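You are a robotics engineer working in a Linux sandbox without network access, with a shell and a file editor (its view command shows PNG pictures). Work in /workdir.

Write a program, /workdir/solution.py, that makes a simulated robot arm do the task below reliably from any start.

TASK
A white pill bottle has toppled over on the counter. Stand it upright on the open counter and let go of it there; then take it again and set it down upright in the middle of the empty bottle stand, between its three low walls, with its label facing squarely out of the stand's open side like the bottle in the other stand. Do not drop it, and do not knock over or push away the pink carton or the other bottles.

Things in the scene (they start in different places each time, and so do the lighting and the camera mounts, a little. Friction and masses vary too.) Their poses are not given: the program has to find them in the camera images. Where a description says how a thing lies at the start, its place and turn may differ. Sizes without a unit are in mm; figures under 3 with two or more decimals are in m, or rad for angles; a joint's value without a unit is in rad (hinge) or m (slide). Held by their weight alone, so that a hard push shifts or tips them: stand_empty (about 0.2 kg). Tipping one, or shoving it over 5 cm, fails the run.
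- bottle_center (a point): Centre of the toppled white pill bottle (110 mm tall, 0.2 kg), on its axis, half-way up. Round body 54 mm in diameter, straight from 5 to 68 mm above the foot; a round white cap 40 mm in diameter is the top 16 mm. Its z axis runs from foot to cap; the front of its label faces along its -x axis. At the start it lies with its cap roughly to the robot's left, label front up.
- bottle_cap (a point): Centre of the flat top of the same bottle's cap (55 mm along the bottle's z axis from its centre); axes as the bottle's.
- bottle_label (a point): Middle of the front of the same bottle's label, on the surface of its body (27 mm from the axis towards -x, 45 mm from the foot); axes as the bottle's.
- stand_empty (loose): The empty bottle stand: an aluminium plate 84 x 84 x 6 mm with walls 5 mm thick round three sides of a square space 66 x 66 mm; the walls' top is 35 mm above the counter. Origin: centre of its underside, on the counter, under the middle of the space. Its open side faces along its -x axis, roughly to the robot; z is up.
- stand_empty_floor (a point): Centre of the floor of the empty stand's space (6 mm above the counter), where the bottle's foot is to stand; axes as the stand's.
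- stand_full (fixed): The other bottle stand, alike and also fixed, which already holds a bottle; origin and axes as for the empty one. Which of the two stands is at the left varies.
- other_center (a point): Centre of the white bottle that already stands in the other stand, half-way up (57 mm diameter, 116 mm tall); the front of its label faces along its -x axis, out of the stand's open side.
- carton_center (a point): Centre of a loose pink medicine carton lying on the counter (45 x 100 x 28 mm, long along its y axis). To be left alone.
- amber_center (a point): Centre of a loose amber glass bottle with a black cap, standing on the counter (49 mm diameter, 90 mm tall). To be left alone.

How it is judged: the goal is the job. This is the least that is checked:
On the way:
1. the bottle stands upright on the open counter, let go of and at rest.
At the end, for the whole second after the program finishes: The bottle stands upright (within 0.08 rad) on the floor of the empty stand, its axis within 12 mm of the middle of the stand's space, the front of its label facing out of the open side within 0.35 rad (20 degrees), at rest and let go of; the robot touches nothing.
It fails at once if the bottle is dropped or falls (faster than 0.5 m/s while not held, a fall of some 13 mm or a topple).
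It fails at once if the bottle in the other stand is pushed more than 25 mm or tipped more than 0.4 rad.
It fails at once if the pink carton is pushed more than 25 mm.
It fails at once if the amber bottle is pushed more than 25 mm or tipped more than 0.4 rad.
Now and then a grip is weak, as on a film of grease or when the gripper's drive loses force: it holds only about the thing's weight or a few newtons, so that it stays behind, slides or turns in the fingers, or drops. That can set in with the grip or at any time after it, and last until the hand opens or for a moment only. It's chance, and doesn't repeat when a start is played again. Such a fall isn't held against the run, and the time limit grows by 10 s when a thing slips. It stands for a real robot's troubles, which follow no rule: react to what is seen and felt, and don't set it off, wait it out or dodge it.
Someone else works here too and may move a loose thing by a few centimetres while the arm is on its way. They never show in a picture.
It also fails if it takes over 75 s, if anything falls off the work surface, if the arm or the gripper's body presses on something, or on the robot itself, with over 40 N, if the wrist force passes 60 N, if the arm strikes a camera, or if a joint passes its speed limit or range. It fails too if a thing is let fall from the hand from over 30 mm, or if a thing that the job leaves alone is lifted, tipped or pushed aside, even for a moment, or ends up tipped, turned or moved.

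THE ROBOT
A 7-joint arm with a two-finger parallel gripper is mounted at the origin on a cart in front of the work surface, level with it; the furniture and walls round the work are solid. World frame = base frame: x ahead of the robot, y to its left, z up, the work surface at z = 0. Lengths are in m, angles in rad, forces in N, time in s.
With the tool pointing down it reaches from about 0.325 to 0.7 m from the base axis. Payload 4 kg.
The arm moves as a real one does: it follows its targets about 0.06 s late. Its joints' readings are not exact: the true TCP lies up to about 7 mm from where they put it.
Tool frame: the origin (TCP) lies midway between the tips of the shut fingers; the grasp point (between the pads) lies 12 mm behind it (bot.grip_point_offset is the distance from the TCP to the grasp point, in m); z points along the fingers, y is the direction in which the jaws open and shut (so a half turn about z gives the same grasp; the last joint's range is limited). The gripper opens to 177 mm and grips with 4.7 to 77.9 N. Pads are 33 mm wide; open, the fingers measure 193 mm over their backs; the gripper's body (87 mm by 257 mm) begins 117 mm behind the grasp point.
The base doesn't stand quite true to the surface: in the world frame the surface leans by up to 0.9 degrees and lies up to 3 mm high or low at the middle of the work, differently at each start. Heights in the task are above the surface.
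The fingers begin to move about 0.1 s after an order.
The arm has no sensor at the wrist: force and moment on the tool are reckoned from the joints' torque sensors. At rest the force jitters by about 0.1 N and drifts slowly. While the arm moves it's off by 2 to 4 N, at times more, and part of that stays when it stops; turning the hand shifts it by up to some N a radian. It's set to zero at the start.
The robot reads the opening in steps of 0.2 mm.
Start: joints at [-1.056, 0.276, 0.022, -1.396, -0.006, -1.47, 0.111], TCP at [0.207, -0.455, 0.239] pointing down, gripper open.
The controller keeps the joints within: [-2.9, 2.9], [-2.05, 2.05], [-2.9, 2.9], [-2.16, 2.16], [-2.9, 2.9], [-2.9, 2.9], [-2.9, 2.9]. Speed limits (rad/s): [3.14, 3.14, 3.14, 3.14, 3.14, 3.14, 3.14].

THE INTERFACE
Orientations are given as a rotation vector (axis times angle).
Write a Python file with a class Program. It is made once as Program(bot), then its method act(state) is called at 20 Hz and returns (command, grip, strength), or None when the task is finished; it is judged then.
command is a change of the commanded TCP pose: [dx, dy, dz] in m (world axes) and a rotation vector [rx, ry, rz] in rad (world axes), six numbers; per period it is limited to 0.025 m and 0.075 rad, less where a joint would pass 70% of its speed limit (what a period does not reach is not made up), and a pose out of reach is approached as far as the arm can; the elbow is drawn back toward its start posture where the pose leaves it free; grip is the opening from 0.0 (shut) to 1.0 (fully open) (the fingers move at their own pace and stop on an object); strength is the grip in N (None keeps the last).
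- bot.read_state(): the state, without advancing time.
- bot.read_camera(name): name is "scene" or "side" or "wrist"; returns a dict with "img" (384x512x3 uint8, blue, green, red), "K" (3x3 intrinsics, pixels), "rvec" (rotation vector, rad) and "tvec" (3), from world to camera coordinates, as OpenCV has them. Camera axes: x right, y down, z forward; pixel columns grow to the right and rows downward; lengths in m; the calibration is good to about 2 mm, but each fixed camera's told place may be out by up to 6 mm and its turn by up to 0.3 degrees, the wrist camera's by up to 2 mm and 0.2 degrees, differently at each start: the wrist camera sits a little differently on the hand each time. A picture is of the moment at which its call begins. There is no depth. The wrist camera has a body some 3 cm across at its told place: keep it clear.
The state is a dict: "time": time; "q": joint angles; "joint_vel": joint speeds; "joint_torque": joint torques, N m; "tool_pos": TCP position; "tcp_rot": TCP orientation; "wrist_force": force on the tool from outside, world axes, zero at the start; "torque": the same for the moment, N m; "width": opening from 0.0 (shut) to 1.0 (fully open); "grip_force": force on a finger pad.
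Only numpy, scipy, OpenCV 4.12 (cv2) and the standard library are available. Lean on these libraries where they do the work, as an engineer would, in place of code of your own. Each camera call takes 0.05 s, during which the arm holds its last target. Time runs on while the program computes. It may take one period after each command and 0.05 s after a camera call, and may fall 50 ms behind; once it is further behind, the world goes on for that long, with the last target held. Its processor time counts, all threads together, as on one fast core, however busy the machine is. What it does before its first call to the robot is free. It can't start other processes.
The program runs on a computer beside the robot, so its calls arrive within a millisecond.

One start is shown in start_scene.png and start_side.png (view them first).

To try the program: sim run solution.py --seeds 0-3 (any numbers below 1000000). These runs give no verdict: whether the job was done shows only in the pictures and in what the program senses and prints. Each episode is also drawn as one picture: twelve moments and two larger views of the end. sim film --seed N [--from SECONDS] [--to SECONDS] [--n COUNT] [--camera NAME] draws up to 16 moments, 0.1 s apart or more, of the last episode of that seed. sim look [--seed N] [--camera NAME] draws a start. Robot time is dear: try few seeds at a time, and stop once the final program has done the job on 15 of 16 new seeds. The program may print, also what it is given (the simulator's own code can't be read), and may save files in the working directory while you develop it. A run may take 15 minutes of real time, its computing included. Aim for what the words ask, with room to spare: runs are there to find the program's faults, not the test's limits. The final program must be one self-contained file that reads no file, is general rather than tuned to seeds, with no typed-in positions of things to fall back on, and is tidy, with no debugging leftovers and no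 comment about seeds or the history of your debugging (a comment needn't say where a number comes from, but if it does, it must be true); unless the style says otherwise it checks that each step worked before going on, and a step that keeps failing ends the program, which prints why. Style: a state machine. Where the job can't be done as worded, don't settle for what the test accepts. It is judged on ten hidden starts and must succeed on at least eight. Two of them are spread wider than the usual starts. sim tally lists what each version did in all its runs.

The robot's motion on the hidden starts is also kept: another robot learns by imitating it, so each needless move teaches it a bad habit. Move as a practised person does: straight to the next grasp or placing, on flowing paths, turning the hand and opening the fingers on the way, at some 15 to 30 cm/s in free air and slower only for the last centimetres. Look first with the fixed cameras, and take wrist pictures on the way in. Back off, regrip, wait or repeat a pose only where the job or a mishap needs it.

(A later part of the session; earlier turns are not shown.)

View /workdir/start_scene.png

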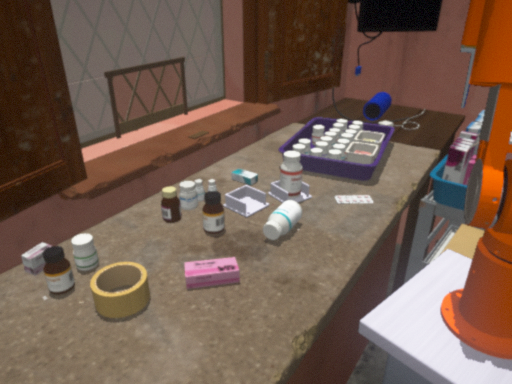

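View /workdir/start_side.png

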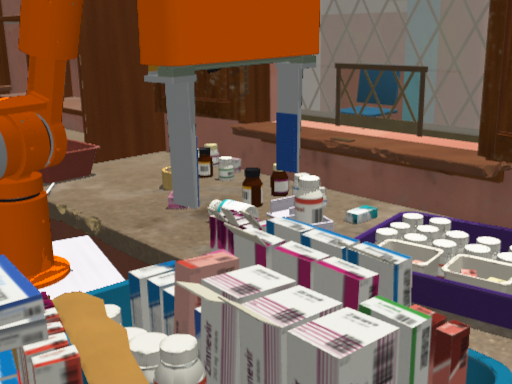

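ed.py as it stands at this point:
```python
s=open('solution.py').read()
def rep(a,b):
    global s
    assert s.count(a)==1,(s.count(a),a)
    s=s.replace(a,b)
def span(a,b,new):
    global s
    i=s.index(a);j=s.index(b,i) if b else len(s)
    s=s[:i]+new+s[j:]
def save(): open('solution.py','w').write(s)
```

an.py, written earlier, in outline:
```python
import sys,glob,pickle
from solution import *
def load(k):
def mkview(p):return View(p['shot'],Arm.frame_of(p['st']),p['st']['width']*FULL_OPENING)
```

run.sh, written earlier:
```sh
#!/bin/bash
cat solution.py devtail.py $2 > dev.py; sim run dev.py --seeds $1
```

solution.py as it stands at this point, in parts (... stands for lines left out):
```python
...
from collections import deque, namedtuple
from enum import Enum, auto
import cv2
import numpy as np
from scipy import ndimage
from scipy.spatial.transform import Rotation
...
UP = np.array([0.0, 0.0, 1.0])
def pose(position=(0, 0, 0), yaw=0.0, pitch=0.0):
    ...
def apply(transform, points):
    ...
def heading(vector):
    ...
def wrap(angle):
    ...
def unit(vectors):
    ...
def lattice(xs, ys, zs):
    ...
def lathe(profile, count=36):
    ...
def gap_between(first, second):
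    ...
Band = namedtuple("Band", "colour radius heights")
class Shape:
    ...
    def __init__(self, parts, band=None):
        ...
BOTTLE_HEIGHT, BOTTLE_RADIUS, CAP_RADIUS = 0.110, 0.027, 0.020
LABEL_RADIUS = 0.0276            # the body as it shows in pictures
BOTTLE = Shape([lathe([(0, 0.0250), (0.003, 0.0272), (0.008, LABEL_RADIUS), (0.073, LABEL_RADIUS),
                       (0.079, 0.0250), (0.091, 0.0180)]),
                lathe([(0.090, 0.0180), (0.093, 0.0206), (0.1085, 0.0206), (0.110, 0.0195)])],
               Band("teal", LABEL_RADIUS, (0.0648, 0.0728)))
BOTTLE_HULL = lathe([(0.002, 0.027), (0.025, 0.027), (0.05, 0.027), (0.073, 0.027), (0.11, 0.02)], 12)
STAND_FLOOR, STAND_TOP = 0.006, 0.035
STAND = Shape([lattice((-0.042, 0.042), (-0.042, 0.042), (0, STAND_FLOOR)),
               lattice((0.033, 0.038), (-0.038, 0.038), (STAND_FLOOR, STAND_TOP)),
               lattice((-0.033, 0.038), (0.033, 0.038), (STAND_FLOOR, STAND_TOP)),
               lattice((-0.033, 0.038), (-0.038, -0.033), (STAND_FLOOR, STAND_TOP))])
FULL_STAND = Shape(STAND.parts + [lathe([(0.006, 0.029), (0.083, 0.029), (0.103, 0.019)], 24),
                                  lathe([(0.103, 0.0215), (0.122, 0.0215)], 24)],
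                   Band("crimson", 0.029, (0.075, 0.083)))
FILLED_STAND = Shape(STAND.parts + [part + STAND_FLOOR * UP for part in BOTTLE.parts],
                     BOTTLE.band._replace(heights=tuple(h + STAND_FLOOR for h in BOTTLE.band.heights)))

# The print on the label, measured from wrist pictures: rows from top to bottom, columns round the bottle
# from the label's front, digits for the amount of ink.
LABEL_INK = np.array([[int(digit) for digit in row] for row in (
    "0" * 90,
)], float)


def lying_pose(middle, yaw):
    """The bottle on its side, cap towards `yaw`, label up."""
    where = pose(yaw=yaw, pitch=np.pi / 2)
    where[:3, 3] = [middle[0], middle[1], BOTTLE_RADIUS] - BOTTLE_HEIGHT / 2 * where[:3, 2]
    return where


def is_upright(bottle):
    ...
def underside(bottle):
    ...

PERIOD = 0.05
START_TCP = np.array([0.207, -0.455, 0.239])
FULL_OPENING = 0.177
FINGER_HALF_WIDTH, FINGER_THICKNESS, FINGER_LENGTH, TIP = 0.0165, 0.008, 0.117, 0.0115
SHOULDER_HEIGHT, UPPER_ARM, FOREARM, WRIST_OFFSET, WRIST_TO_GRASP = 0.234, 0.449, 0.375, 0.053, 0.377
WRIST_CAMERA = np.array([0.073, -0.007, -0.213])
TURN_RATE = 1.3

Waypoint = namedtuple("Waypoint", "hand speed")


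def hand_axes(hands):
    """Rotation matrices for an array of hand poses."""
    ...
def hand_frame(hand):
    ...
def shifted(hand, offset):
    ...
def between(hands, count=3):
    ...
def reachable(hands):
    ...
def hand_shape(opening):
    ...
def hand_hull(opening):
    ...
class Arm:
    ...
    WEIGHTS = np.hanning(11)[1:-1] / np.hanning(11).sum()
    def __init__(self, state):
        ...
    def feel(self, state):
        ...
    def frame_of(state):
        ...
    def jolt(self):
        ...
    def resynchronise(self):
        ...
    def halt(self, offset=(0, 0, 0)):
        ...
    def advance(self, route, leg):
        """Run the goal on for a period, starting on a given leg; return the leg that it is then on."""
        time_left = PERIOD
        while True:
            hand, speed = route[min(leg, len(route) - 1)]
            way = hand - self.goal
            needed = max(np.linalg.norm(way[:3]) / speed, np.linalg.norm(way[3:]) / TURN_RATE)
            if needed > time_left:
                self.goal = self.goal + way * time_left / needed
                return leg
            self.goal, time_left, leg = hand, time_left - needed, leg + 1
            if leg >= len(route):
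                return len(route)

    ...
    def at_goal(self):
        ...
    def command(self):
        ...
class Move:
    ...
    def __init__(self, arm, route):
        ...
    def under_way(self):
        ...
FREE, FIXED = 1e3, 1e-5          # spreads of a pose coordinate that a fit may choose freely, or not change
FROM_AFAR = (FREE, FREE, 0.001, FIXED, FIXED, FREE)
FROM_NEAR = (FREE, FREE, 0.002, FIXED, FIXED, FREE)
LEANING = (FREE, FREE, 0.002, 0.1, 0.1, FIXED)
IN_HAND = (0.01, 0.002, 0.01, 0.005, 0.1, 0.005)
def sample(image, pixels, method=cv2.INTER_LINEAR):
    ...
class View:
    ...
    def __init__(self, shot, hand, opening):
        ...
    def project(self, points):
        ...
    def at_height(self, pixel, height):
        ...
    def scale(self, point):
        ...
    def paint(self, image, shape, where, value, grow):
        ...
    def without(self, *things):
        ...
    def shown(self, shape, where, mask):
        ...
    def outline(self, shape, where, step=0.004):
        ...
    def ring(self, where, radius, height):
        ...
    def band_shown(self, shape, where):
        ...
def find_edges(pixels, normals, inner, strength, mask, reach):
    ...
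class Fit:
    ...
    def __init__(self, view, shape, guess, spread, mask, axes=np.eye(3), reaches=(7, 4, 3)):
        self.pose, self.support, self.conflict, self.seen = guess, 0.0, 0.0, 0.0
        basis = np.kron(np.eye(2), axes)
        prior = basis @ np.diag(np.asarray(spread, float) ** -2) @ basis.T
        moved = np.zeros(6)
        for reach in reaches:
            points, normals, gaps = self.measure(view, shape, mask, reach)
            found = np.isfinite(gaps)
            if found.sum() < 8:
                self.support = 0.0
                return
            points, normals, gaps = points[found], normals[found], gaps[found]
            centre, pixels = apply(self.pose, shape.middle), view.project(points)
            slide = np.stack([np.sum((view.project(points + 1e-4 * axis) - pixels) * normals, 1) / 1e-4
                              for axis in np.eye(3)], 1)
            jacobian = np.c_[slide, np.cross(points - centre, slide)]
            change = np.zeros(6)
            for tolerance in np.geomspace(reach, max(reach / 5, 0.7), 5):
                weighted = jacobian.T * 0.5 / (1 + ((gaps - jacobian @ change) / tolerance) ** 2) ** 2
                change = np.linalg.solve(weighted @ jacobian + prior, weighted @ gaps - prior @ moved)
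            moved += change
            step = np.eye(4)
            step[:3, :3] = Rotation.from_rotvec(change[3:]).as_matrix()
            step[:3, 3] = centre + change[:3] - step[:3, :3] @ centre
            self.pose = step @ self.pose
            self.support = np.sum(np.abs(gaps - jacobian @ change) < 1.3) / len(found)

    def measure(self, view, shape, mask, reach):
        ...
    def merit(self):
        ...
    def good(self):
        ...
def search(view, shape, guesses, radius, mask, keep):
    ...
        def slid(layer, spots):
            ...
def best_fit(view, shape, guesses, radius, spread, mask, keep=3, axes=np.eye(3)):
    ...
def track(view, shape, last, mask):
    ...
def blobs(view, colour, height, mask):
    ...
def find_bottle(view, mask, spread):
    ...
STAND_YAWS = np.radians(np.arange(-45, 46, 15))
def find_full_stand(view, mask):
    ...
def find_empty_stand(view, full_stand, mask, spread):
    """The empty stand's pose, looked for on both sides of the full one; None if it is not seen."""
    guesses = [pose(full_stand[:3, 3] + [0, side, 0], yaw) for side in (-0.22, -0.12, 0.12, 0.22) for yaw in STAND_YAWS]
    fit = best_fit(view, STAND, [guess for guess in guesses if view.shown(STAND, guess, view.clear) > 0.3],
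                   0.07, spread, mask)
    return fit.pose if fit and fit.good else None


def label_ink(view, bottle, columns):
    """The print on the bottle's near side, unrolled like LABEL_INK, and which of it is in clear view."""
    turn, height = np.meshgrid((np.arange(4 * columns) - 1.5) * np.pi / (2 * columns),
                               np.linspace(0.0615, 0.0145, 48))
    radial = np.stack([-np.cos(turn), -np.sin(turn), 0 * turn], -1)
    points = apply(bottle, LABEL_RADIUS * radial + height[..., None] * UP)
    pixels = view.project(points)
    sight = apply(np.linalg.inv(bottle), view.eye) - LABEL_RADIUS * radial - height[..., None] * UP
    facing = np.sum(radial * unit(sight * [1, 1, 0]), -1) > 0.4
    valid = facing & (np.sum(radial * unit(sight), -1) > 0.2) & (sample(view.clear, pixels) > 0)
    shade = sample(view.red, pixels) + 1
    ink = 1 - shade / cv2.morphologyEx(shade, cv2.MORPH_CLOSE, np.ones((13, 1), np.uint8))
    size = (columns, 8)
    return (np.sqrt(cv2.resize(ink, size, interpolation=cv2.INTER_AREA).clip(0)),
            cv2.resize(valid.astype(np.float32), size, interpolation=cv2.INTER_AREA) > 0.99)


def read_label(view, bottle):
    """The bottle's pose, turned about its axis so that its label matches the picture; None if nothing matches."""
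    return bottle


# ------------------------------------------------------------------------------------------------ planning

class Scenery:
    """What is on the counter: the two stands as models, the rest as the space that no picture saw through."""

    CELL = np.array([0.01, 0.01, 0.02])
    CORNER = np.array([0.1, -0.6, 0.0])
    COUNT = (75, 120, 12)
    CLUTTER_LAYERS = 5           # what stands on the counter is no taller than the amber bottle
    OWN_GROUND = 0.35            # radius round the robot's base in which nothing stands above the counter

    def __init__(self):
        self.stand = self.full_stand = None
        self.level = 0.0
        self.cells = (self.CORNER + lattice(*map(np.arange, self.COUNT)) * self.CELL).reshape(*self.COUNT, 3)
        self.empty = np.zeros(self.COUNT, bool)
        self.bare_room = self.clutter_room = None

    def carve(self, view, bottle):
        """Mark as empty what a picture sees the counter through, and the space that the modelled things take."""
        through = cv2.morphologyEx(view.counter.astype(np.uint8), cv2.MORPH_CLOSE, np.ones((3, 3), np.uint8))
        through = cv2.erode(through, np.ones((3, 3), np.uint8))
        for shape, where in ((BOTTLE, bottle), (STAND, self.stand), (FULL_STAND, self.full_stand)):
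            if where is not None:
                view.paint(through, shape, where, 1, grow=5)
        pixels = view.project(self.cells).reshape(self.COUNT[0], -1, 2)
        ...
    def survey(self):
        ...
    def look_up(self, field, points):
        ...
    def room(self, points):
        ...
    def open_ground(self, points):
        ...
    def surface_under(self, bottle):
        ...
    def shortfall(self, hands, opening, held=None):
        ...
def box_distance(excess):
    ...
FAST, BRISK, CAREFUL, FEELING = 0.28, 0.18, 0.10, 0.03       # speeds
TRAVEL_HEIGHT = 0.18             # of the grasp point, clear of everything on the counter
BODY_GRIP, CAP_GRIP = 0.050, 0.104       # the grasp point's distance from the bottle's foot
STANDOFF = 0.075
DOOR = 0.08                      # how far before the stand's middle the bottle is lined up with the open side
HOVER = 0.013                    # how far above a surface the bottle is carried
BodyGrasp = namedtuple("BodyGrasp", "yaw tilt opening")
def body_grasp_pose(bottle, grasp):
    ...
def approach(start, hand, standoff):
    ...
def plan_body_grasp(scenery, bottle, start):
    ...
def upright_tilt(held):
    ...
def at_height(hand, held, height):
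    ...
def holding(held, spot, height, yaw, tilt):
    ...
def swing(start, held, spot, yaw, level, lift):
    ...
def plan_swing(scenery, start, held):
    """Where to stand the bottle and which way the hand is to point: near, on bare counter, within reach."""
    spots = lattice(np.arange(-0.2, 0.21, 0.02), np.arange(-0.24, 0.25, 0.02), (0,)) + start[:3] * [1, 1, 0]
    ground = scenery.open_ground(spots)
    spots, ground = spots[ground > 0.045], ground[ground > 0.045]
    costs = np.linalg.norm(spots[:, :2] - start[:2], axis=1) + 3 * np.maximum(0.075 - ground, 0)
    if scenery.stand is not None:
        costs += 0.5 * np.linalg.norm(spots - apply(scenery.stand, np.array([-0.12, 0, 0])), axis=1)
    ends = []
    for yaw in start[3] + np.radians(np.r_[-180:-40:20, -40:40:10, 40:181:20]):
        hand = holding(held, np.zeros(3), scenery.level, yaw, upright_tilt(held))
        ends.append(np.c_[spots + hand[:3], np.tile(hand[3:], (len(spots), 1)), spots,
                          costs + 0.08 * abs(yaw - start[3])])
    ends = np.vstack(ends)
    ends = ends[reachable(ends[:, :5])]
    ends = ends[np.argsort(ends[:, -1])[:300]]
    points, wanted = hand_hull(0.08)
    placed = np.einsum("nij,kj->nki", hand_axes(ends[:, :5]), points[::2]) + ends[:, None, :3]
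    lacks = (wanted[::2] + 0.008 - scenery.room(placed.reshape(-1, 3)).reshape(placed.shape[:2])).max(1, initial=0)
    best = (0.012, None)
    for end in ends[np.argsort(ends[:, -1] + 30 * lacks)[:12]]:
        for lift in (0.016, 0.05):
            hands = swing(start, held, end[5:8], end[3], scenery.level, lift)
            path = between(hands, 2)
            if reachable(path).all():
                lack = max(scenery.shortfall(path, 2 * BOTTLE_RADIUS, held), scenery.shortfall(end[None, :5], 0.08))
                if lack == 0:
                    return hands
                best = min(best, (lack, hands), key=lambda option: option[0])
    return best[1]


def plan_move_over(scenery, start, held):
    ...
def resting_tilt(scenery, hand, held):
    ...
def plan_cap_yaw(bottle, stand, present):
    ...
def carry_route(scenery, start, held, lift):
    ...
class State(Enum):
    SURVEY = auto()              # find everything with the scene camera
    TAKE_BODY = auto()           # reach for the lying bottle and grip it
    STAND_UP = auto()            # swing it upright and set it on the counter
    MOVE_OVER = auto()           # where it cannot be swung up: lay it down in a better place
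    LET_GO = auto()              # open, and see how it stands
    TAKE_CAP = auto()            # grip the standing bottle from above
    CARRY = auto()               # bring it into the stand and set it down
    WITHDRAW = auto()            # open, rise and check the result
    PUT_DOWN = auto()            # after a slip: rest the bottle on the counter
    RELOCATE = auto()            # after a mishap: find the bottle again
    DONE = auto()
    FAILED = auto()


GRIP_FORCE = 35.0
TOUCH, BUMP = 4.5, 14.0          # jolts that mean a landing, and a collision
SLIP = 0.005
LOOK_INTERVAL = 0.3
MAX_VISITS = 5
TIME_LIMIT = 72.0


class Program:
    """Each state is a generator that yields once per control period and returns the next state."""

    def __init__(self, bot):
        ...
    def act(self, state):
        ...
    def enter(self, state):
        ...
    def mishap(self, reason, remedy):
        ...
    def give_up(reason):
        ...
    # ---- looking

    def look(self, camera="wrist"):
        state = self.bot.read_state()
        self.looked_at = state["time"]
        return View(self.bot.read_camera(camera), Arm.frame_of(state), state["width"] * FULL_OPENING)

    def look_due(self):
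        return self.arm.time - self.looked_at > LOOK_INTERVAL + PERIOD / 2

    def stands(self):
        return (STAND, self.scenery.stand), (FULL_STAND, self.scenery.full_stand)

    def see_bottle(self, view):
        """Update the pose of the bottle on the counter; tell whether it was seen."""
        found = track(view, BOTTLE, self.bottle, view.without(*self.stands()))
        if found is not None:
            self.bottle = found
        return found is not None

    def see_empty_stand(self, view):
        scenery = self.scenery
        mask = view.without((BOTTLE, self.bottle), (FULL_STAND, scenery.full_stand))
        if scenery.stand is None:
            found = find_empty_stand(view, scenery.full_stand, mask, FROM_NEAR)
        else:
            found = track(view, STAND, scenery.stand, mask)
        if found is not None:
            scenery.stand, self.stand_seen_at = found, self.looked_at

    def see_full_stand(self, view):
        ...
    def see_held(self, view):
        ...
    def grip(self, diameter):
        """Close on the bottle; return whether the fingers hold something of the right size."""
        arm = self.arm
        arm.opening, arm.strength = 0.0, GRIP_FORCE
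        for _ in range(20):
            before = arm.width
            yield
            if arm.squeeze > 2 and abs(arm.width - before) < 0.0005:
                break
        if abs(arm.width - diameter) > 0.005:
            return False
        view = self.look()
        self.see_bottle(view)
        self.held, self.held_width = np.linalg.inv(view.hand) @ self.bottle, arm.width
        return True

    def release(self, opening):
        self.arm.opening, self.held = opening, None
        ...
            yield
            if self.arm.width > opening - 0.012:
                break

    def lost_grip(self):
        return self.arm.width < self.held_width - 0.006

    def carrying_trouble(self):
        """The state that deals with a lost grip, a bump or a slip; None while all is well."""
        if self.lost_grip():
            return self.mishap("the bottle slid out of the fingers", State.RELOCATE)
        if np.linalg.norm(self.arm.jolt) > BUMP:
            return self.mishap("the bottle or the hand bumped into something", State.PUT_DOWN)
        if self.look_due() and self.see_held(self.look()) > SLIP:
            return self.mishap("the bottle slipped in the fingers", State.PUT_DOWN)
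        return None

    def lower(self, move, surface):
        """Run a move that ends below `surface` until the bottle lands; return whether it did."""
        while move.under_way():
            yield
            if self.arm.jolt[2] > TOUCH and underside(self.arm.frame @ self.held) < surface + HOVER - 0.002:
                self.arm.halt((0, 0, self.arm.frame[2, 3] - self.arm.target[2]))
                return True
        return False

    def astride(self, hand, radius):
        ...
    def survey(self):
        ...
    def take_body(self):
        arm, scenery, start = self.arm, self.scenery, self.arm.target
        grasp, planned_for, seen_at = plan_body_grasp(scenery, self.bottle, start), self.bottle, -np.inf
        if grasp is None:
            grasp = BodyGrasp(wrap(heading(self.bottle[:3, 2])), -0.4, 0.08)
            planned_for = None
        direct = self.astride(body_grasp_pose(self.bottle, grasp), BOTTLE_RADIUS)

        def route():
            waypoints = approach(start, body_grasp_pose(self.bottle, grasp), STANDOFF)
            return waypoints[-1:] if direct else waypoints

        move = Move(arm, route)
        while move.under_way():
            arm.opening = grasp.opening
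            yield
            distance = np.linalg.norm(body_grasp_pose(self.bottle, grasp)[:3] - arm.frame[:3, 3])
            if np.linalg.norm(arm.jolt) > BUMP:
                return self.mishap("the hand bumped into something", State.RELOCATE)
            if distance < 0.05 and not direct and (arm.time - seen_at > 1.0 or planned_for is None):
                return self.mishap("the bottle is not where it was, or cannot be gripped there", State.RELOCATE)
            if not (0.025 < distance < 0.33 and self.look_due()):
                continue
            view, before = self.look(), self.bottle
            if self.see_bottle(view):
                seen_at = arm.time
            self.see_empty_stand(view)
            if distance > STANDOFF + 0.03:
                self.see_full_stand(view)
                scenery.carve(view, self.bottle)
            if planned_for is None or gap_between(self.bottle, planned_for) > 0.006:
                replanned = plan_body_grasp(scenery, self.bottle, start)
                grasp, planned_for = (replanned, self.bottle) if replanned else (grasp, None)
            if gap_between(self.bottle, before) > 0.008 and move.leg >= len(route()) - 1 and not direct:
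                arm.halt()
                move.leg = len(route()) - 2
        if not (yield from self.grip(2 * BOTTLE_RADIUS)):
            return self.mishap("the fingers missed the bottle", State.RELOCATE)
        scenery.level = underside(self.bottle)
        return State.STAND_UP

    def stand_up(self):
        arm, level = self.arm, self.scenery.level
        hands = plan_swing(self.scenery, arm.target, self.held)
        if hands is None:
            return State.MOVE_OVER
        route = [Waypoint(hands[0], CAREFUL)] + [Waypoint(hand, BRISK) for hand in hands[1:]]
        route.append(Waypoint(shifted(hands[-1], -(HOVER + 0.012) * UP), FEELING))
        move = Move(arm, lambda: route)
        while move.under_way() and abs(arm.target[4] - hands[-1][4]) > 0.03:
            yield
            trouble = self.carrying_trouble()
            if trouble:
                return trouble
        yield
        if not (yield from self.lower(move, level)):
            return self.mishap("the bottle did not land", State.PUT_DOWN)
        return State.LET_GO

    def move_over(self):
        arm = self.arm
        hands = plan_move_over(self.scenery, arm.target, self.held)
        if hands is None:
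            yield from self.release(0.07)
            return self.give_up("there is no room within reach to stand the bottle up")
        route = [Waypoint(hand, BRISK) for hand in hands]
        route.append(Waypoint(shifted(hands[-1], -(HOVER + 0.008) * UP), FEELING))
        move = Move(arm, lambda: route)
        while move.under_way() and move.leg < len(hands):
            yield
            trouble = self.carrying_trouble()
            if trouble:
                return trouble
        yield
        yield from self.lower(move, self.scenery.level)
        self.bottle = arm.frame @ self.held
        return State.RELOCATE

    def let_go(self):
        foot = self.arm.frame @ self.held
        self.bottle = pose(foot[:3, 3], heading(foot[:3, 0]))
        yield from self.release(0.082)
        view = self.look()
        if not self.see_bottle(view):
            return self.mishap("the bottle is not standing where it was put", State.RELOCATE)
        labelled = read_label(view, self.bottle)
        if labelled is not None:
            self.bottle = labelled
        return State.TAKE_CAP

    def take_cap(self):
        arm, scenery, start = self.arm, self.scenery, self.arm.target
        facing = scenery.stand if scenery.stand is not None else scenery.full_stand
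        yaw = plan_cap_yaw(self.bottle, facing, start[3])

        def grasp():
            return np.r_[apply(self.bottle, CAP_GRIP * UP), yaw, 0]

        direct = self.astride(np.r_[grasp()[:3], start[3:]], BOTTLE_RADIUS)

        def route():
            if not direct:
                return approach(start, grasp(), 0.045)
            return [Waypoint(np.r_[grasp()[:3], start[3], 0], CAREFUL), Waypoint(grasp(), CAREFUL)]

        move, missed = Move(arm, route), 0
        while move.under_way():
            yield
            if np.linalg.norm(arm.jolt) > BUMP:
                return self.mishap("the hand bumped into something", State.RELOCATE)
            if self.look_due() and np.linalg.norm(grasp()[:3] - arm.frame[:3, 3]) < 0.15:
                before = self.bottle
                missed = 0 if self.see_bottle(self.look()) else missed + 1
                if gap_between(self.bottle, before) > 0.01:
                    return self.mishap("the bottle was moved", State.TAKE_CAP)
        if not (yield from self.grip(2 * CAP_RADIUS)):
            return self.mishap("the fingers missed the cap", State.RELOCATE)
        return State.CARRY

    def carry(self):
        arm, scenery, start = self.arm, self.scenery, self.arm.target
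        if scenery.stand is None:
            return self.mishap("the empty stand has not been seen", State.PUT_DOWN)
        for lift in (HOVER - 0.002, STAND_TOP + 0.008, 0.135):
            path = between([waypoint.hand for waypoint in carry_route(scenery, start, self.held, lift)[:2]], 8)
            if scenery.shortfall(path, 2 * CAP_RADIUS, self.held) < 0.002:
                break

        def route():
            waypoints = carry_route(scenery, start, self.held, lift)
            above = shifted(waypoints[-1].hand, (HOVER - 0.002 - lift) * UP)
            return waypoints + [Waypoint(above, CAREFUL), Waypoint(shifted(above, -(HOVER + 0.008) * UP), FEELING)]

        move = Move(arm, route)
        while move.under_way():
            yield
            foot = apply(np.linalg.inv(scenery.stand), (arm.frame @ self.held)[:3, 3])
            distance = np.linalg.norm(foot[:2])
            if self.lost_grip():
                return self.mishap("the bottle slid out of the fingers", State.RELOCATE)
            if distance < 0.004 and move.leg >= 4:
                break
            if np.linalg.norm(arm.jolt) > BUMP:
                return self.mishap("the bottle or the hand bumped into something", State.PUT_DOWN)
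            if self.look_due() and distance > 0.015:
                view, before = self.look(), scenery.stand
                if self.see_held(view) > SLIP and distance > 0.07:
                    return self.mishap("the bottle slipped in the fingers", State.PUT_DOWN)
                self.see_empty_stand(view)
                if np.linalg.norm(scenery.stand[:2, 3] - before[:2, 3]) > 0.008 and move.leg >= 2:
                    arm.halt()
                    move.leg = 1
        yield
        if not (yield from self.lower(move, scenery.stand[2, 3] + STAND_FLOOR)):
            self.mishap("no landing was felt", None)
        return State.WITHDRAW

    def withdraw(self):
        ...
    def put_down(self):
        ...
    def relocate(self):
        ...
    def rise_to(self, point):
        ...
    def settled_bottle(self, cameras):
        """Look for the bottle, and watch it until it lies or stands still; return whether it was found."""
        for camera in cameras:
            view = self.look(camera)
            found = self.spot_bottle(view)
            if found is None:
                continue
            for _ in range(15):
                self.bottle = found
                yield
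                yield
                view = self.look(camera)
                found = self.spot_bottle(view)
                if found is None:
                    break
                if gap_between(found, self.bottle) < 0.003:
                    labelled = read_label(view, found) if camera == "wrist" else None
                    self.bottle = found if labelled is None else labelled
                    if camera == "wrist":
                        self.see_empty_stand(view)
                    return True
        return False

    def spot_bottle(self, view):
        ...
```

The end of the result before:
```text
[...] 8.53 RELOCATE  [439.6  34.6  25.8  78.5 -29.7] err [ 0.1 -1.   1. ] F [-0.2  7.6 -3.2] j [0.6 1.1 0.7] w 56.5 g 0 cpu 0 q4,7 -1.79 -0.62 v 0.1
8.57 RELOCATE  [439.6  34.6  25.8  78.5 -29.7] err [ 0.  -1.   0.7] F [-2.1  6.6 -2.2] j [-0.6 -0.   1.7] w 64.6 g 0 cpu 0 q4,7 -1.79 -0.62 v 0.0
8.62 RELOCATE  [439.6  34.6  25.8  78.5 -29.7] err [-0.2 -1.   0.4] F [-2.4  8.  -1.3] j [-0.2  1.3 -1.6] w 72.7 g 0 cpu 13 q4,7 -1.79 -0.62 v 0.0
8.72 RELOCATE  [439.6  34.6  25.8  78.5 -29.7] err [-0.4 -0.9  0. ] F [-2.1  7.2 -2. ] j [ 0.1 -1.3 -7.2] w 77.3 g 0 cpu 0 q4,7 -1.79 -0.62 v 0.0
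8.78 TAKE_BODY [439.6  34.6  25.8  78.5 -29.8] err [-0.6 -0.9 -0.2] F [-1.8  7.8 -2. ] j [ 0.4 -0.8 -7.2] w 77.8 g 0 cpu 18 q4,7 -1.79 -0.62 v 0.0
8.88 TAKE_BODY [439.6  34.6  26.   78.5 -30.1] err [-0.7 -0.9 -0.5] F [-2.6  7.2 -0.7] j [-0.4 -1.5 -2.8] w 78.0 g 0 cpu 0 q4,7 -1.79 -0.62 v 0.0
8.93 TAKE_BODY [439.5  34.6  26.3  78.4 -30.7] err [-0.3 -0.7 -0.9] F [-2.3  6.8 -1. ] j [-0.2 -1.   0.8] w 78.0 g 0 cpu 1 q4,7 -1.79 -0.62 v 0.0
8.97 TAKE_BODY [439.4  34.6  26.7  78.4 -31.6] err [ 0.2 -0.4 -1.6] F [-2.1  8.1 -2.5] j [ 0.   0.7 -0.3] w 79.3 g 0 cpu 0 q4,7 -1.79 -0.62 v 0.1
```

```bash
cd /workdir; python3 - <<'E'
from ed import *
rep('''        moved = np.zeros(6)
''','''        if shape is BOTTLE:          # its outline says nothing about its turn about its own axis
            prior[3:, 3:] += np.outer(guess[:3, 2], guess[:3, 2]) / FIXED ** 2
        moved = np.zeros(6)
''')
rep("TURN_RATE = 1.3","TURN_RATES = np.array([1.35, 1.05])      # of yaw and tilt")
rep("np.linalg.norm(way[3:]) / TURN_RATE)","np.linalg.norm(way[3:] / TURN_RATES))")
rep("TOUCH, BUMP = 4.5, 14.0","TOUCH, BUMP = 5.0, 22.0")
rep('''    for end in ends[np.argsort(ends[:, -1] + 30 * lacks)[:12]]:
        for lift in (0.016, 0.05):
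''','''    for lift in (0.016, 0.05):
        for end in ends[np.argsort(ends[:, -1] + 30 * lacks)[:12]]:
''')
rep('''    def look_due(self):
        return self.arm.time - self.looked_at > LOOK_INTERVAL + PERIOD / 2''','''    def look_due(self, interval=0.3):
        return self.arm.time - self.looked_at > interval + PERIOD / 2''')
rep("LOOK_INTERVAL = 0.3\n","")
rep("            if not (0.025 < distance < 0.33 and self.look_due()):","            if not (0.025 < distance < (0.3 if scenery.stand is None else 0.18) and self.look_due()):")
rep('''        if self.look_due() and self.see_held(self.look()) > SLIP:''','''        if self.arm.squeeze < WEAK_GRIP:
            return self.mishap("the grip has lost its force", State.PUT_DOWN)
        if self.look_due(look_interval) and self.see_held(self.look()) > SLIP:''')
rep("def carrying_trouble(self):","def carrying_trouble(self, look_interval):")
rep("GRIP_FORCE = 35.0","GRIP_FORCE, WEAK_GRIP = 35.0, 12.0")
span("        while move.under_way() and abs(arm.target[4]","        if not (yield from self.lower(move, level))",'''        turning, first_tilt = True, arm.target[4]
        while turning:
            turning = move.under_way() and abs(arm.target[4] - hands[-1][4]) > 0.04
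            yield
            trouble = self.carrying_trouble(0.1 if not turning else 0.35 if abs(arm.target[4] - first_tilt) < 0.2 else 0.6)
            if trouble:
                return trouble
''')
rep("self.carrying_trouble()","self.carrying_trouble(0.4)")
rep('''            if self.look_due() and np.linalg.norm(grasp()[:3] - arm.frame[:3, 3]) < 0.15:
                before = self.bottle
                missed = 0 if self.see_bottle(self.look()) else missed + 1
''','''            distance = np.linalg.norm(grasp()[:3] - arm.frame[:3, 3])
            arm.opening = 0.064 if distance < 0.012 else 0.082
            if 0.012 < distance < 0.15 and self.look_due(0.8 if direct else 0.3):
                view, before = self.look(), self.bottle
                self.see_bottle(view)
                self.see_empty_stand(view)
''')
rep("move, missed = Move(arm, route), 0","move = Move(arm, route)")
save()
E
cat > lab.py <<'E'
_P2=Program
class Program(_P2):
    def go(s,*hs):
        r=[Waypoint(np.array(h),BRISK) for h in hs];m=Move(s.arm,lambda:r)
        while m.under_way(): yield
    def take_cap(s):
        home=s.arm.target.copy();y=home[3]
        for k in range(5):
            g=np.r_[apply(s.bottle,CAP_GRIP*UP),y,0];yield from s.go(g);yield from s.grip(.04)
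            g2=g+[0,0,0,-np.radians(60),0];yield from s.go(shifted(g,.005*UP),shifted(g2,.005*UP),g2)
            s.bottle=s.arm.frame@s.held;s.bottle=pose(s.bottle[:3,3],heading(s.bottle[:3,0]))
            yield from s.release(.09);yield from s.go(g2+[0,0,0,.5,0],np.r_[home[:2],home[2]+.01,home[3:]])
            s.state=State.LET_GO;s.see_bottle(s.look());s.state=State.TAKE_CAP
            yield
        return State.DONE
E
./run.sh 3 lab.py; python3 an.py p -1 | grep LET_GO
cat > t11.py <<'E'
from an import *
log,pics,_=load('-1');T=[]
for p in pics:
    if p['state']!='LET_GO':continue
    v=mkview(p);A,H=np.meshgrid(np.radians(np.arange(0,360,.25)),np.arange(.078,0,-.0004))
    rad=np.stack([-np.cos(A),-np.sin(A),0*A],-1);P=apply(p['after']['bottle'],.0276*rad+H[...,None]*UP)
    o=sample(p['shot']['img'],v.project(P));ok=np.sum(rad@p['after']['bottle'][:3,:3].T*unit(v.eye-P),-1)>.15
    T.append(np.roll(np.clip(o*ok[...,None]*(220/np.percentile(o[ok],90)),0,255).astype(np.uint8),360,1))
cv2.imwrite('m.png',np.vstack(T))
E
python3 t11.py
```

```text
seed 3: ran (36.03 s, 0.23 s of it while the program computed)
  peaks (forces smoothed over 0.04 s; joint_speed as a share of its limit): {'wrist_N': 10.13, 'joint_speed': 0.73}; upsets: ['bottle was moved 25 mm at 1.3 s']
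  printed:
    data/r_1799219806872190456.pkl SURVEY@0 TAKE_BODY@0.0 STAND_UP@4.38 LET_GO@6.98 TAKE_CAP@7.23 DONE@34.73
seed 3 drawn, picture: /workdir/pics/film_12_3.png
1 run
7.23 LET_GO    [451.4 -14.9  -5.2] 64.8 0.78 0.00 0.80  | [590.   87.3  -0.3] -11.6 0.87 0.00 1.00
12.58 LET_GO    [455.6 -20.4  -4.5] 5.5 0.92 0.00 0.79  | [590.   87.3  -0.3] -11.6 0.90 0.00 0.98
18.23 LET_GO    [459.  -28.   -4.9] -53.8 0.96 0.00 0.60  | [590.   87.3  -0.3] -11.6 0.89 0.00 0.91
23.63 LET_GO    [462.6 -34.4  -3.6] -113.0 0.76 0.00 0.53  | [590.   87.3  -0.3] -11.6 0.89 0.00 0.92
29.08 LET_GO    [462.  -34.3  -3.4] -172.2 0.76 0.00 0.58  | [590.   87.3  -0.3] -11.6 0.93 0.00 0.98
34.63 LET_GO    [462.6 -35.8  -4.3] 129.2 0.75 0.00 0.54  | [590.   87.3  -0.3] -11.6 0.88 0.00 0.93
```

View /workdir/m.png

```bash
cd /workdir; python3 an.py p -1 | head -24
```

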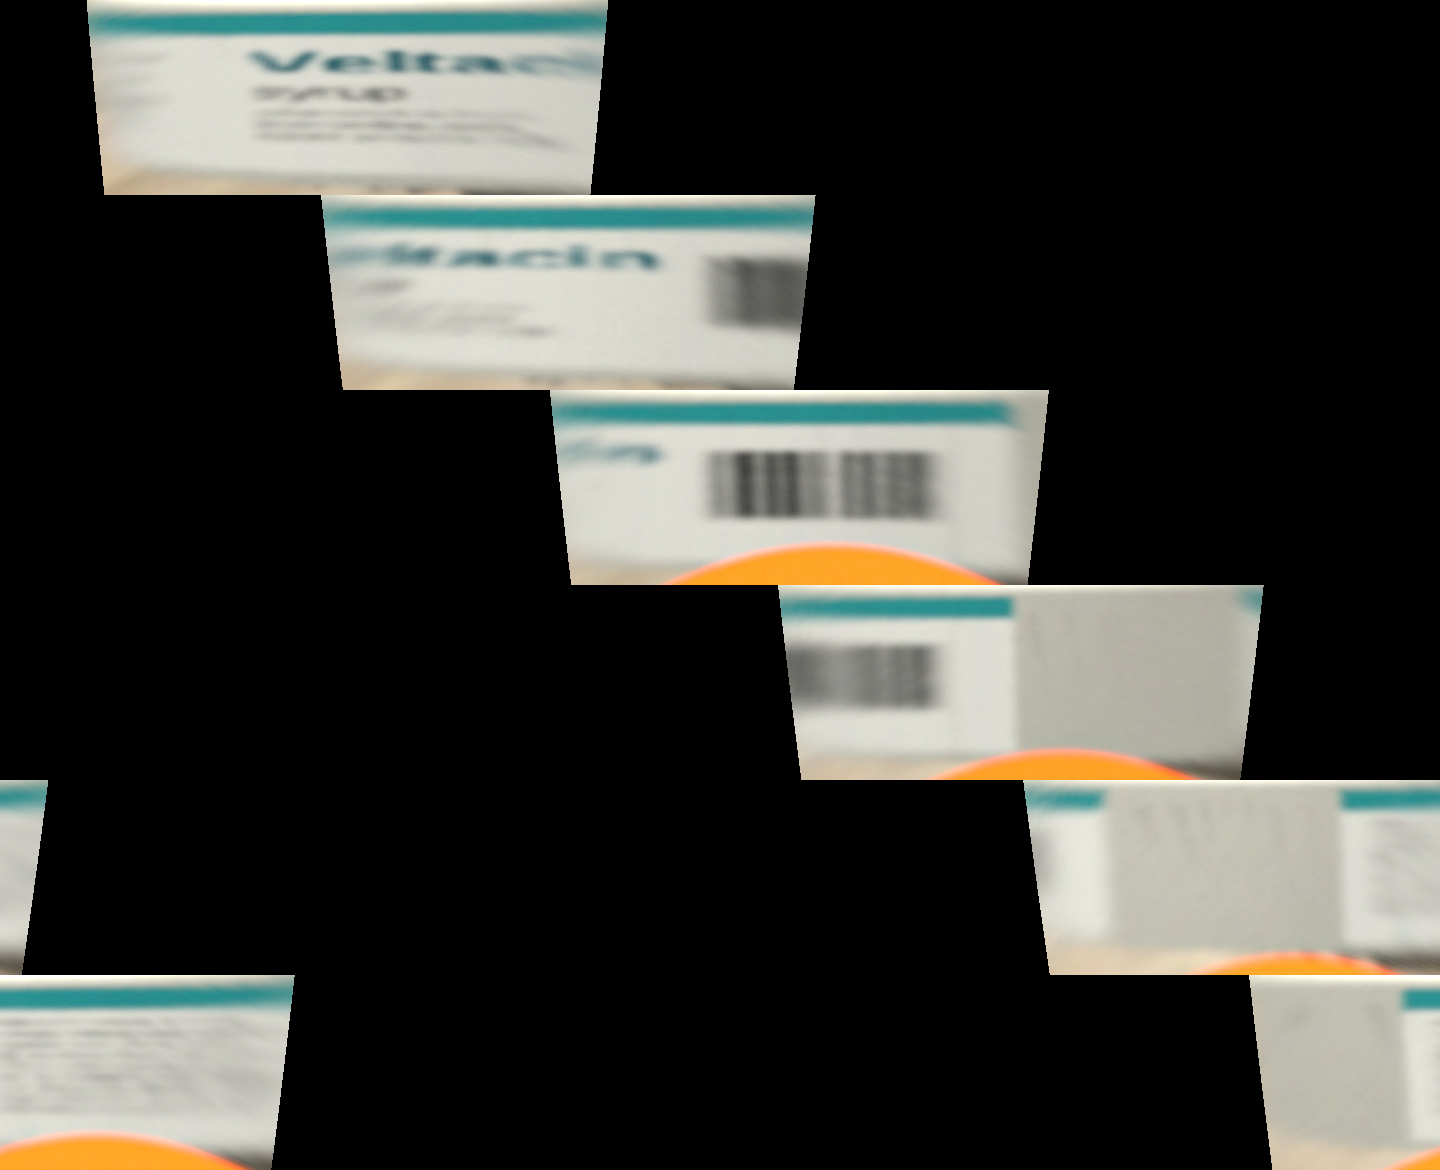

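```text
0.00 SURVEY    [456.8 -89.5  27. ] 85.0 0.96 0.00 0.82  | [593.1  77.8  -0.1] -12.4 0.89 0.00 1.00
2.08 TAKE_BODY [449.5 -68.   25.8] 84.5 0.99 0.00 0.60  | [593.1  77.8  -0.1] -12.4 0.00 0.00 0.00
2.43 TAKE_BODY [448.7 -66.9  24.5] 84.5 1.00 0.00 1.00  | [593.1  77.8  -0.1] -12.4 0.00 0.00 0.00
2.78 TAKE_BODY [447.9 -66.7  23. ] 84.5 1.00 0.00 1.00  | [593.1  77.8  -0.1] -12.4 0.00 0.89 0.24
3.13 TAKE_BODY [447.2 -67.   21.7] 84.4 0.93 0.00 1.00  | [590.   87.3  -0.3] -11.6 1.00 0.00 0.34
3.48 TAKE_BODY [447.2 -67.5  21.4] 84.5 0.92 0.00 1.00  | [590.   87.3  -0.3] -11.6 1.00 0.00 0.28
4.38 TAKE_BODY [446.1 -67.2  21.7] 84.2 1.00 0.00 0.55  | [590.   87.3  -0.3] -11.6 0.93 0.00 0.16
4.78 STAND_UP  [445.7 -63.1  26.7] 84.2 1.00 0.00 0.54 slip 0.3 | [590.   87.3  -0.3] -11.6 0.87 0.00 0.18
5.43 STAND_UP  [444.  -54.6  31.7] 76.9 1.00 0.00 0.54 slip 0.3 | [590.   87.3  -0.3] -11.6 0.98 0.00 0.39
6.08 STAND_UP  [447.9 -36.1  19.4] 68.9 1.00 0.00 0.55 slip 0.3 | [590.   87.3  -0.3] -11.6 1.00 0.00 1.00
6.48 STAND_UP  [450.2 -27.3   4.2] 64.2 1.00 0.00 0.49 slip 0.5 | [590.   87.3  -0.3] -11.6 0.87 0.00 0.95
7.23 LET_GO    [451.4 -14.9  -5.2] 64.8 0.78 0.00 0.80  | [590.   87.3  -0.3] -11.6 0.87 0.00 1.00
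9.13 TAKE_CAP  [453.6 -11.3  -3.2] 64.8 0.97 0.00 0.62  | [590.   87.3  -0.3] -11.6 1.00 0.00 0.48
12.58 LET_GO    [455.6 -20.4  -4.5] 5.5 0.92 0.00 0.79  | [590.   87.3  -0.3] -11.6 0.90 0.00 0.98
14.58 TAKE_CAP  [456.9 -16.   -3.6] 5.5 0.88 0.00 0.63  | [590.   87.3  -0.3] -11.6 0.88 0.04 0.40
18.23 LET_GO    [459.  -28.   -4.9] -53.8 0.96 0.00 0.60  | [590.   87.3  -0.3] -11.6 0.89 0.00 0.91
20.18 TAKE_CAP  [461.3 -24.1  -2.5] -53.8 1.00 0.00 0.60  | [590.   87.3  -0.3] -11.6 0.91 0.00 0.44
23.63 LET_GO    [462.6 -34.4  -3.6] -113.0 0.76 0.00 0.53  | [590.   87.3  -0.3] -11.6 0.89 0.00 0.92
25.58 TAKE_CAP  [465.3 -28.3  -0.9] -113.0 1.00 0.00 0.65  | [590.   87.3  -0.3] -11.6 0.95 0.01 0.34
29.08 LET_GO    [462.  -34.3  -3.4] -172.2 0.76 0.00 0.58  | [590.   87.3  -0.3] -11.6 0.93 0.00 0.98
31.13 TAKE_CAP  [466.  -28.9  -2.6] -172.2 1.00 0.00 0.64  | [590.   87.3  -0.3] -11.6 0.86 0.02 0.40
34.63 LET_GO    [462.6 -35.8  -4.3] 129.2 0.75 0.00 0.54  | [590.   87.3  -0.3] -11.6 0.88 0.00 0.93
```

```bash
cd /workdir; cat > t12.py <<'E'
from an import *
img=np.full((900,1440,3),255,np.uint8)
def prof(v,b,col):
    A=np.radians(np.arange(0,360,2.));rad=np.c_[-np.cos(A),-np.sin(A),0*A]
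    t=v.vividness['teal']/(v.vividness['teal']+2*v.red+8);out=[]
    for k,(lo,hi) in enumerate(((.0665,.071),(.048,.057),(.020,.040))):
        P=apply(b,.0276*rad+np.linspace(lo,hi,8)[:,None,None]*UP);out.append(sample(t,v.project(P)).mean(0))
    s=apply(np.linalg.inv(b),v.eye)-.0276*rad-.055*UP;ok=(np.sum(rad*unit(s*[1,1,0]),1)>.35)&(np.sum(rad*unit(s),1)>.22)
    for k,y in enumerate((out[0]-out[2],out[1]-out[2])):
        for a,yy in zip(A[ok],y[ok]):cv2.circle(img,(int((np.degrees(a)+180)%360*4),int(400+450*k-yy*(700,1800)[k])),2,col,-1)
rng=np.random.default_rng(0)
log,pics,_=load('-1')
for p in [p for p in pics if p['state']=='LET_GO'][:4]:prof(mkview(p),p['after']['bottle'],(0,0,255))
for k in('-1','-2','-3'):
    log,pics,_=load(k)
    for p in pics:
        if p['state']=='TAKE_BODY' and p['st']['time']>2.2 and p['st']['time']<5:prof(mkview(p),p['after']['bottle'],rng.integers(0,200,3).tolist())
for a in range(-180,180,30):cv2.line(img,((a+180)*4,0),((a+180)*4,900),(200,200,200));cv2.putText(img,str(a),((a+180)*4,20),0,.5,0)
cv2.imwrite('m.png',img)
E
python3 t12.py
```

View /workdir/m.png

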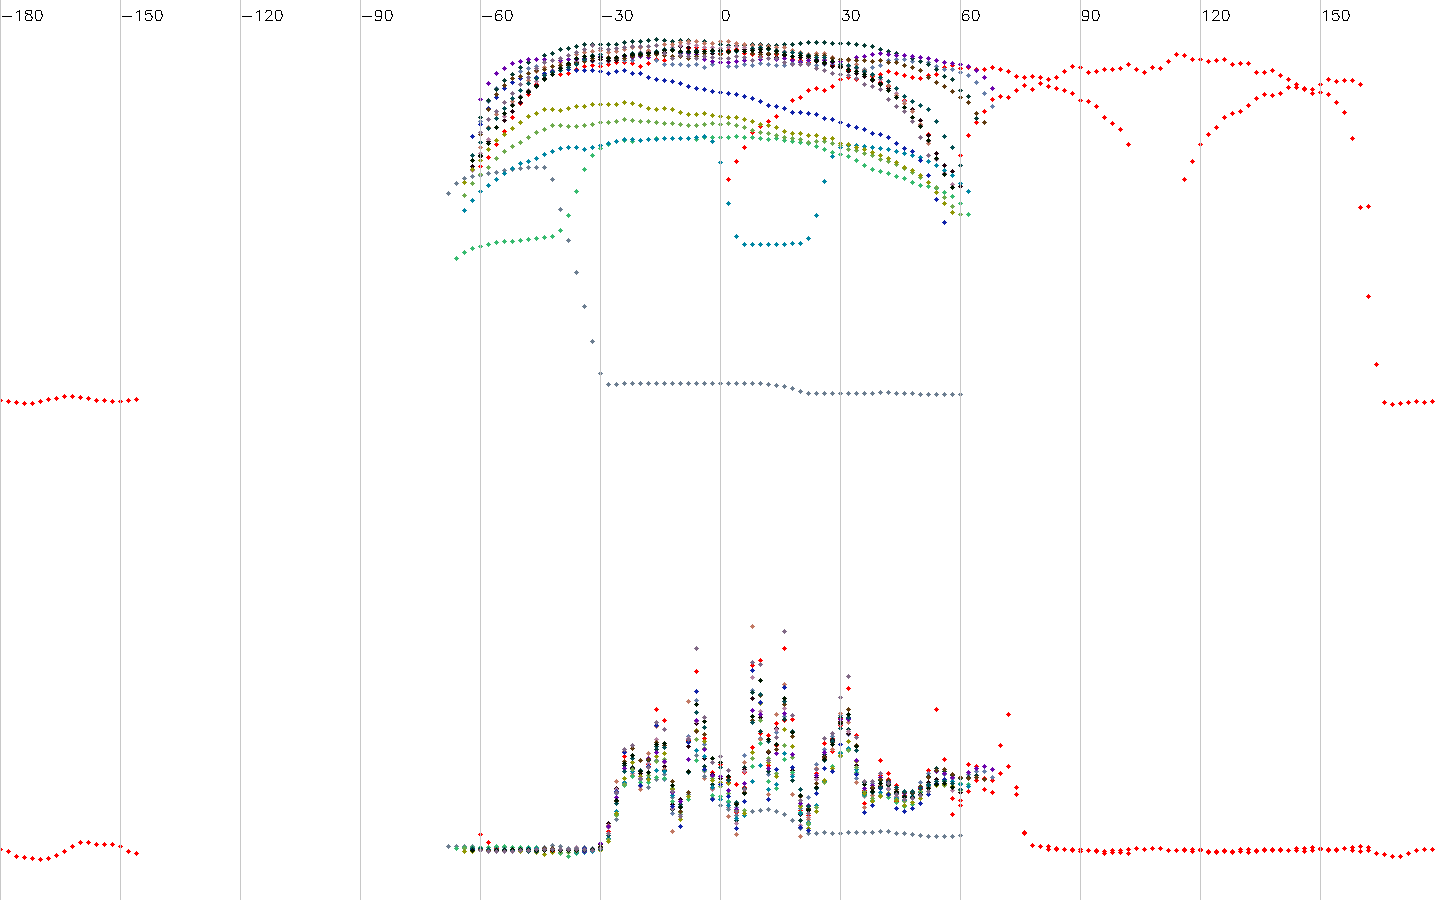

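```bash
cd /workdir; python3 - <<'E'
from ed import *
span("# The print on the label","\n\ndef lying_pose",'''# The teal print on the label, which tells how the bottle is turned: the heights that it covers, its ends in degrees
# round the bottle from the label's front, and a tealness that counts as printed.
Print = namedtuple("Print", "heights ends tealness")
LABEL_PRINTS = (Print((0.0665, 0.071), (-150, 150), 0.2),        # the band, which leaves a gap at the back
                Print((0.048, 0.057), (-40, 63), 0.025))         # the name
LABEL_PLAIN = (0.020, 0.040)     # heights with no teal
''')
span("def label_ink(","# ------------------------------------------------------------------------------------------------ planning",'''def read_label(view, bottle):
    """The bottle's pose, turned about its axis to match the label in the picture; unchanged if that is unclear."""
    degrees = np.arange(-180, 180, 2)
    radial = np.c_[-np.cos(np.radians(degrees)), -np.sin(np.radians(degrees)), 0 * degrees]
    sight = apply(np.linalg.inv(bottle), view.eye) - LABEL_RADIUS * radial - BOTTLE.middle
    legible = (np.sum(radial * unit(sight * [1, 1, 0]), 1) > 0.35) & (np.sum(radial * unit(sight), 1) > 0.22)
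    rows = []
    for heights in [LABEL_PLAIN] + [item.heights for item in LABEL_PRINTS]:
        pixels = view.project(apply(bottle, LABEL_RADIUS * radial + np.linspace(*heights, 8)[:, None, None] * UP))
        legible &= sample(view.clear, pixels).all(0)
        excess = sample(view.vividness["teal"], pixels)
        rows.append(np.mean(excess / (excess + 2 * sample(view.red, pixels) + 8), 0))
    if legible.sum() < 35:
        return bottle
    from_front = (degrees[legible] - degrees[:, None] + 180) % 360 - 180
    misfit = sum(np.sum((np.clip((row - rows[0])[legible] / item.tealness, 0, 1)
                         - ((from_front >= item.ends[0]) & (from_front <= item.ends[1]))) ** 2, 1)
                 for row, item in zip(rows[1:], LABEL_PRINTS))
    turn = np.radians(degrees[np.argmin(misfit)])
    rivals = wrap(np.radians(degrees[misfit < misfit.min() + 0.7]) - turn)
    if misfit.min() > 0.08 * legible.sum() or np.ptp(rivals) > 0.3:
        return bottle
    return bottle @ pose(yaw=turn + rivals.mean())


''')
rep('''        if found is not None:
            self.bottle = found
        return found is not None''','''        if found is not None:
            self.bottle = read_label(view, found)
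        return found is not None''')
rep('''        view = self.look()
        if not self.see_bottle(view):
            return self.mishap("the bottle is not standing where it was put", State.RELOCATE)
        labelled = read_label(view, self.bottle)
        if labelled is not None:
            self.bottle = labelled
''','''        if not self.see_bottle(self.look()):
            return self.mishap("the bottle is not standing where it was put", State.RELOCATE)
''')
rep('''                    labelled = read_label(view, found) if camera == "wrist" else None
                    self.bottle = found if labelled is None else labelled
                    if camera == "wrist":
''','''                    if camera == "wrist":
                        self.bottle = read_label(view, found)
''')
span("        turning, first_tilt","        if not (yield from self.lower(move, level))",'''        while move.under_way() and abs(arm.target[4] - hands[-1][4]) > 0.04:
            yield
            trouble = self.carrying_trouble(look_interval=0.35 if move.leg < 2 else 0.6)
            if trouble:
                return trouble
        yield
        trouble = self.carrying_trouble(look_interval=0.1)
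        if trouble:
            return trouble
''')
rep("self.carrying_trouble(0.4)","self.carrying_trouble(look_interval=0.4)")
span("            if self.lost_grip():\n                return self.mishap(\"the bottle slid out of the fingers\", State.RELOCATE)\n            if distance","        return State.WITHDRAW\n",'''            if distance < 0.004 and move.leg >= 4:
                break
            trouble = self.felt_trouble(may_put_down=not AT_PLATE[0] < distance < AT_PLATE[1])
            if trouble:
                return trouble
            if self.look_due() and distance > 0.015:
                view, before = self.look(), scenery.stand
                if self.see_held(view) > SLIP and distance > AT_PLATE[1]:
                    return self.mishap("the bottle slipped in the fingers", State.PUT_DOWN)
                self.see_empty_stand(view)
                if np.linalg.norm(scenery.stand[:2, 3] - before[:2, 3]) > 0.008 and move.leg >= 2:
                    arm.halt()
                    move.leg = 1
        if not (yield from self.lower(move, scenery.stand[2, 3] + STAND_FLOOR)):
            return self.mishap("the bottle did not land", State.PUT_DOWN)
''')
rep("AT_PLATE[0] < distance < AT_PLATE[1])","distance < PLATE_REACH)".replace("distance < PLATE_REACH","(distance < PLATE_REACH)"))
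rep("may_put_down=not (distance < PLATE_REACH))","press_on=distance < PLATE_REACH)")
rep("AT_PLATE[1]","PLATE_REACH")
rep("SLIP = 0.005\n","SLIP = 0.005\nPLATE_REACH = 0.068              # nearer to the stand's middle than this, the bottle's foot is over its plate\n")
span("    def carrying_trouble(","    def lower(",'''    def felt_trouble(self, press_on=False):
        """The state that deals with a lost grip, a bump or, unless told to press on, a weak grip; else None."""
        if self.lost_grip():
            return self.mishap("the bottle slid out of the fingers", State.RELOCATE)
        if np.linalg.norm(self.arm.jolt) > BUMP:
            return self.mishap("the bottle or the hand bumped into something", State.PUT_DOWN)
        if self.arm.squeeze < WEAK_GRIP and not press_on:
            return self.mishap("the grip has lost its force", State.PUT_DOWN)
        return None

    def carrying_trouble(self, look_interval):
        """The state that deals with trouble that is felt, or with a slip that is seen; None while all is well."""
        trouble = self.felt_trouble()
        if not trouble and self.look_due(look_interval) and self.see_held(self.look()) > SLIP:
            return self.mishap("the bottle slipped in the fingers", State.PUT_DOWN)
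        return trouble

''')
save()
E
cat > t13.py <<'E'
from an import *
for k in('-1','-2','-3'):
    log,pics,_=load(k);o=[]
    for p in pics:
        if p['cam']!='wrist' or p['before']['held'] is not None and p['state']!='TAKE_BODY':continue
        b=p['after']['bottle']@pose(yaw=1.0);r=read_label(mkview(p),b)
        o.append((p['state'][:6],'-' if r is b else round(np.degrees(heading((np.linalg.inv(p['after']['bottle'])@r)[:3,0])))))
    print(o)
E
python3 t13.py; ./run.sh 4-9
```

```text
[('TAKE_B', 12), ('TAKE_B', 12), ('TAKE_B', 12), ('TAKE_B', 12), ('TAKE_B', 12), ('TAKE_B', '-'), ('LET_GO', '-'), ('TAKE_C', '-'), ('LET_GO', '-'), ('TAKE_C', '-'), ('LET_GO', '-'), ('TAKE_C', '-'), ('LET_GO', '-'), ('TAKE_C', '-'), ('LET_GO', '-'), ('TAKE_C', '-'), ('LET_GO', '-')]
[('TAKE_B', '-'), ('TAKE_B', '-'), ('TAKE_B', '-'), ('TAKE_B', 14), ('TAKE_B', 14), ('TAKE_B', 14), ('TAKE_B', 14), ('TAKE_B', '-'), ('RELOCA', '-'), ('RELOCA', '-'), ('TAKE_B', '-'), ('LET_GO', 16), ('TAKE_C', 14), ('TAKE_C', '-'), ('TAKE_C', '-'), ('TAKE_C', '-'), ('TAKE_C', '-'), ('TAKE_C', '-')]
[('TAKE_B', '-'), ('TAKE_B', '-'), ('TAKE_B', '-'), ('TAKE_B', 12), ('TAKE_B', 13), ('TAKE_B', 13), ('TAKE_B', 13), ('TAKE_B', '-'), ('LET_GO', '-'), ('TAKE_C', 28), ('TAKE_C', '-'), ('TAKE_C', '-'), ('TAKE_C', '-'), ('TAKE_C', '-')]
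seed 4: ran (14.56 s, 0.16 s of it while the program computed)
  peaks (forces smoothed over 0.04 s; joint_speed as a share of its limit): {'wrist_N': 8.45, 'joint_speed': 0.58}
  printed:
    data/r_1799219918318484613.pkl SURVEY@0 TAKE_BODY@0.0 STAND_UP@4.26 LET_GO@6.86 TAKE_CAP@7.11 CARRY@9.01 WITHDRAW@12.31 DONE@13.21
seed 5: ran (17.45 s, 0.2 s of it while the program computed)
  peaks (forces smoothed over 0.04 s; joint_speed as a share of its limit): {'wrist_N': 9.32, 'joint_speed': 0.73}
  printed:
    data/r_1799219925254250770.pkl SURVEY@0 TAKE_BODY@0.0 STAND_UP@4.65 LET_GO@7.2 TAKE_CAP@7.45 CARRY@9.15 WITHDRAW@15.2 DONE@16.1
seed 6: ran (15.34 s, 0.19 s of it while the program computed)
  peaks (forces smoothed over 0.04 s; joint_speed as a share of its limit): {'wrist_N': 13.13, 'joint_speed': 0.57}
  printed:
    data/r_1799219918512835422.pkl SURVEY@0 TAKE_BODY@0.0 STAND_UP@4.59 LET_GO@7.24 TAKE_CAP@7.49 CARRY@9.39 WITHDRAW@13.09 DONE@13.99
seed 7: ran (14.54 s, 0.24 s of it while the program computed)
  peaks (forces smoothed over 0.04 s; joint_speed as a share of its limit): {'wrist_N': 9.21, 'joint_speed': 0.73}
  printed:
    data/r_1799219919348623302.pkl SURVEY@0 TAKE_BODY@0.0 STAND_UP@4.69 LET_GO@7.34 TAKE_CAP@7.59 CARRY@9.44 WITHDRAW@12.29 DONE@13.19
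seed 8: ran (16.3 s, 0.25 s of it while the program computed)
  peaks (forces smoothed over 0.04 s; joint_speed as a share of its limit): {'wrist_N': 13.49, 'joint_speed': 0.51}; upsets: ['bottle was moved 16 mm at 2.4 s']
  printed:
    6.5 s, STAND_UP: the bottle slipped in the fingers
    data/r_1799219965422263786.pkl SURVEY@0 TAKE_BODY@0.0 STAND_UP@4.75 PUT_DOWN@6.45 RELOCATE@7.25 TAKE_CAP@7.65 CARRY@9.9 WITHDRAW@14.05 DONE@14.95
seed 9: ran (18.46 s, 0.21 s of it while the program computed)
  peaks (forces smoothed over 0.04 s; joint_speed as a share of its limit): {'wrist_N': 16.25, 'joint_speed': 0.65}; upsets: ['bottle was moved 22 mm at 2.2 s']
  printed:
    data/r_1799219958334848388.pkl SURVEY@0 TAKE_BODY@0.0 STAND_UP@4.36 MOVE_OVER@4.36 RELOCATE@5.76 TAKE_BODY@6.16 STAND_UP@7.56 LET_GO@10.16 TAKE_CAP@10.41 CARRY@12.31 WITHDRAW@16.21 DONE@17.11
seed 4 drawn, picture: /workdir/pics/film_18_4.png
seed 5 drawn, picture: /workdir/pics/film_18_5.png
seed 6 drawn, picture: /workdir/pics/film_18_6.png
seed 7 drawn, picture: /workdir/pics/film_18_7.png
seed 8 drawn, picture: /workdir/pics/film_18_8.png
seed 9 drawn, picture: /workdir/pics/film_18_9.png
6 run
```

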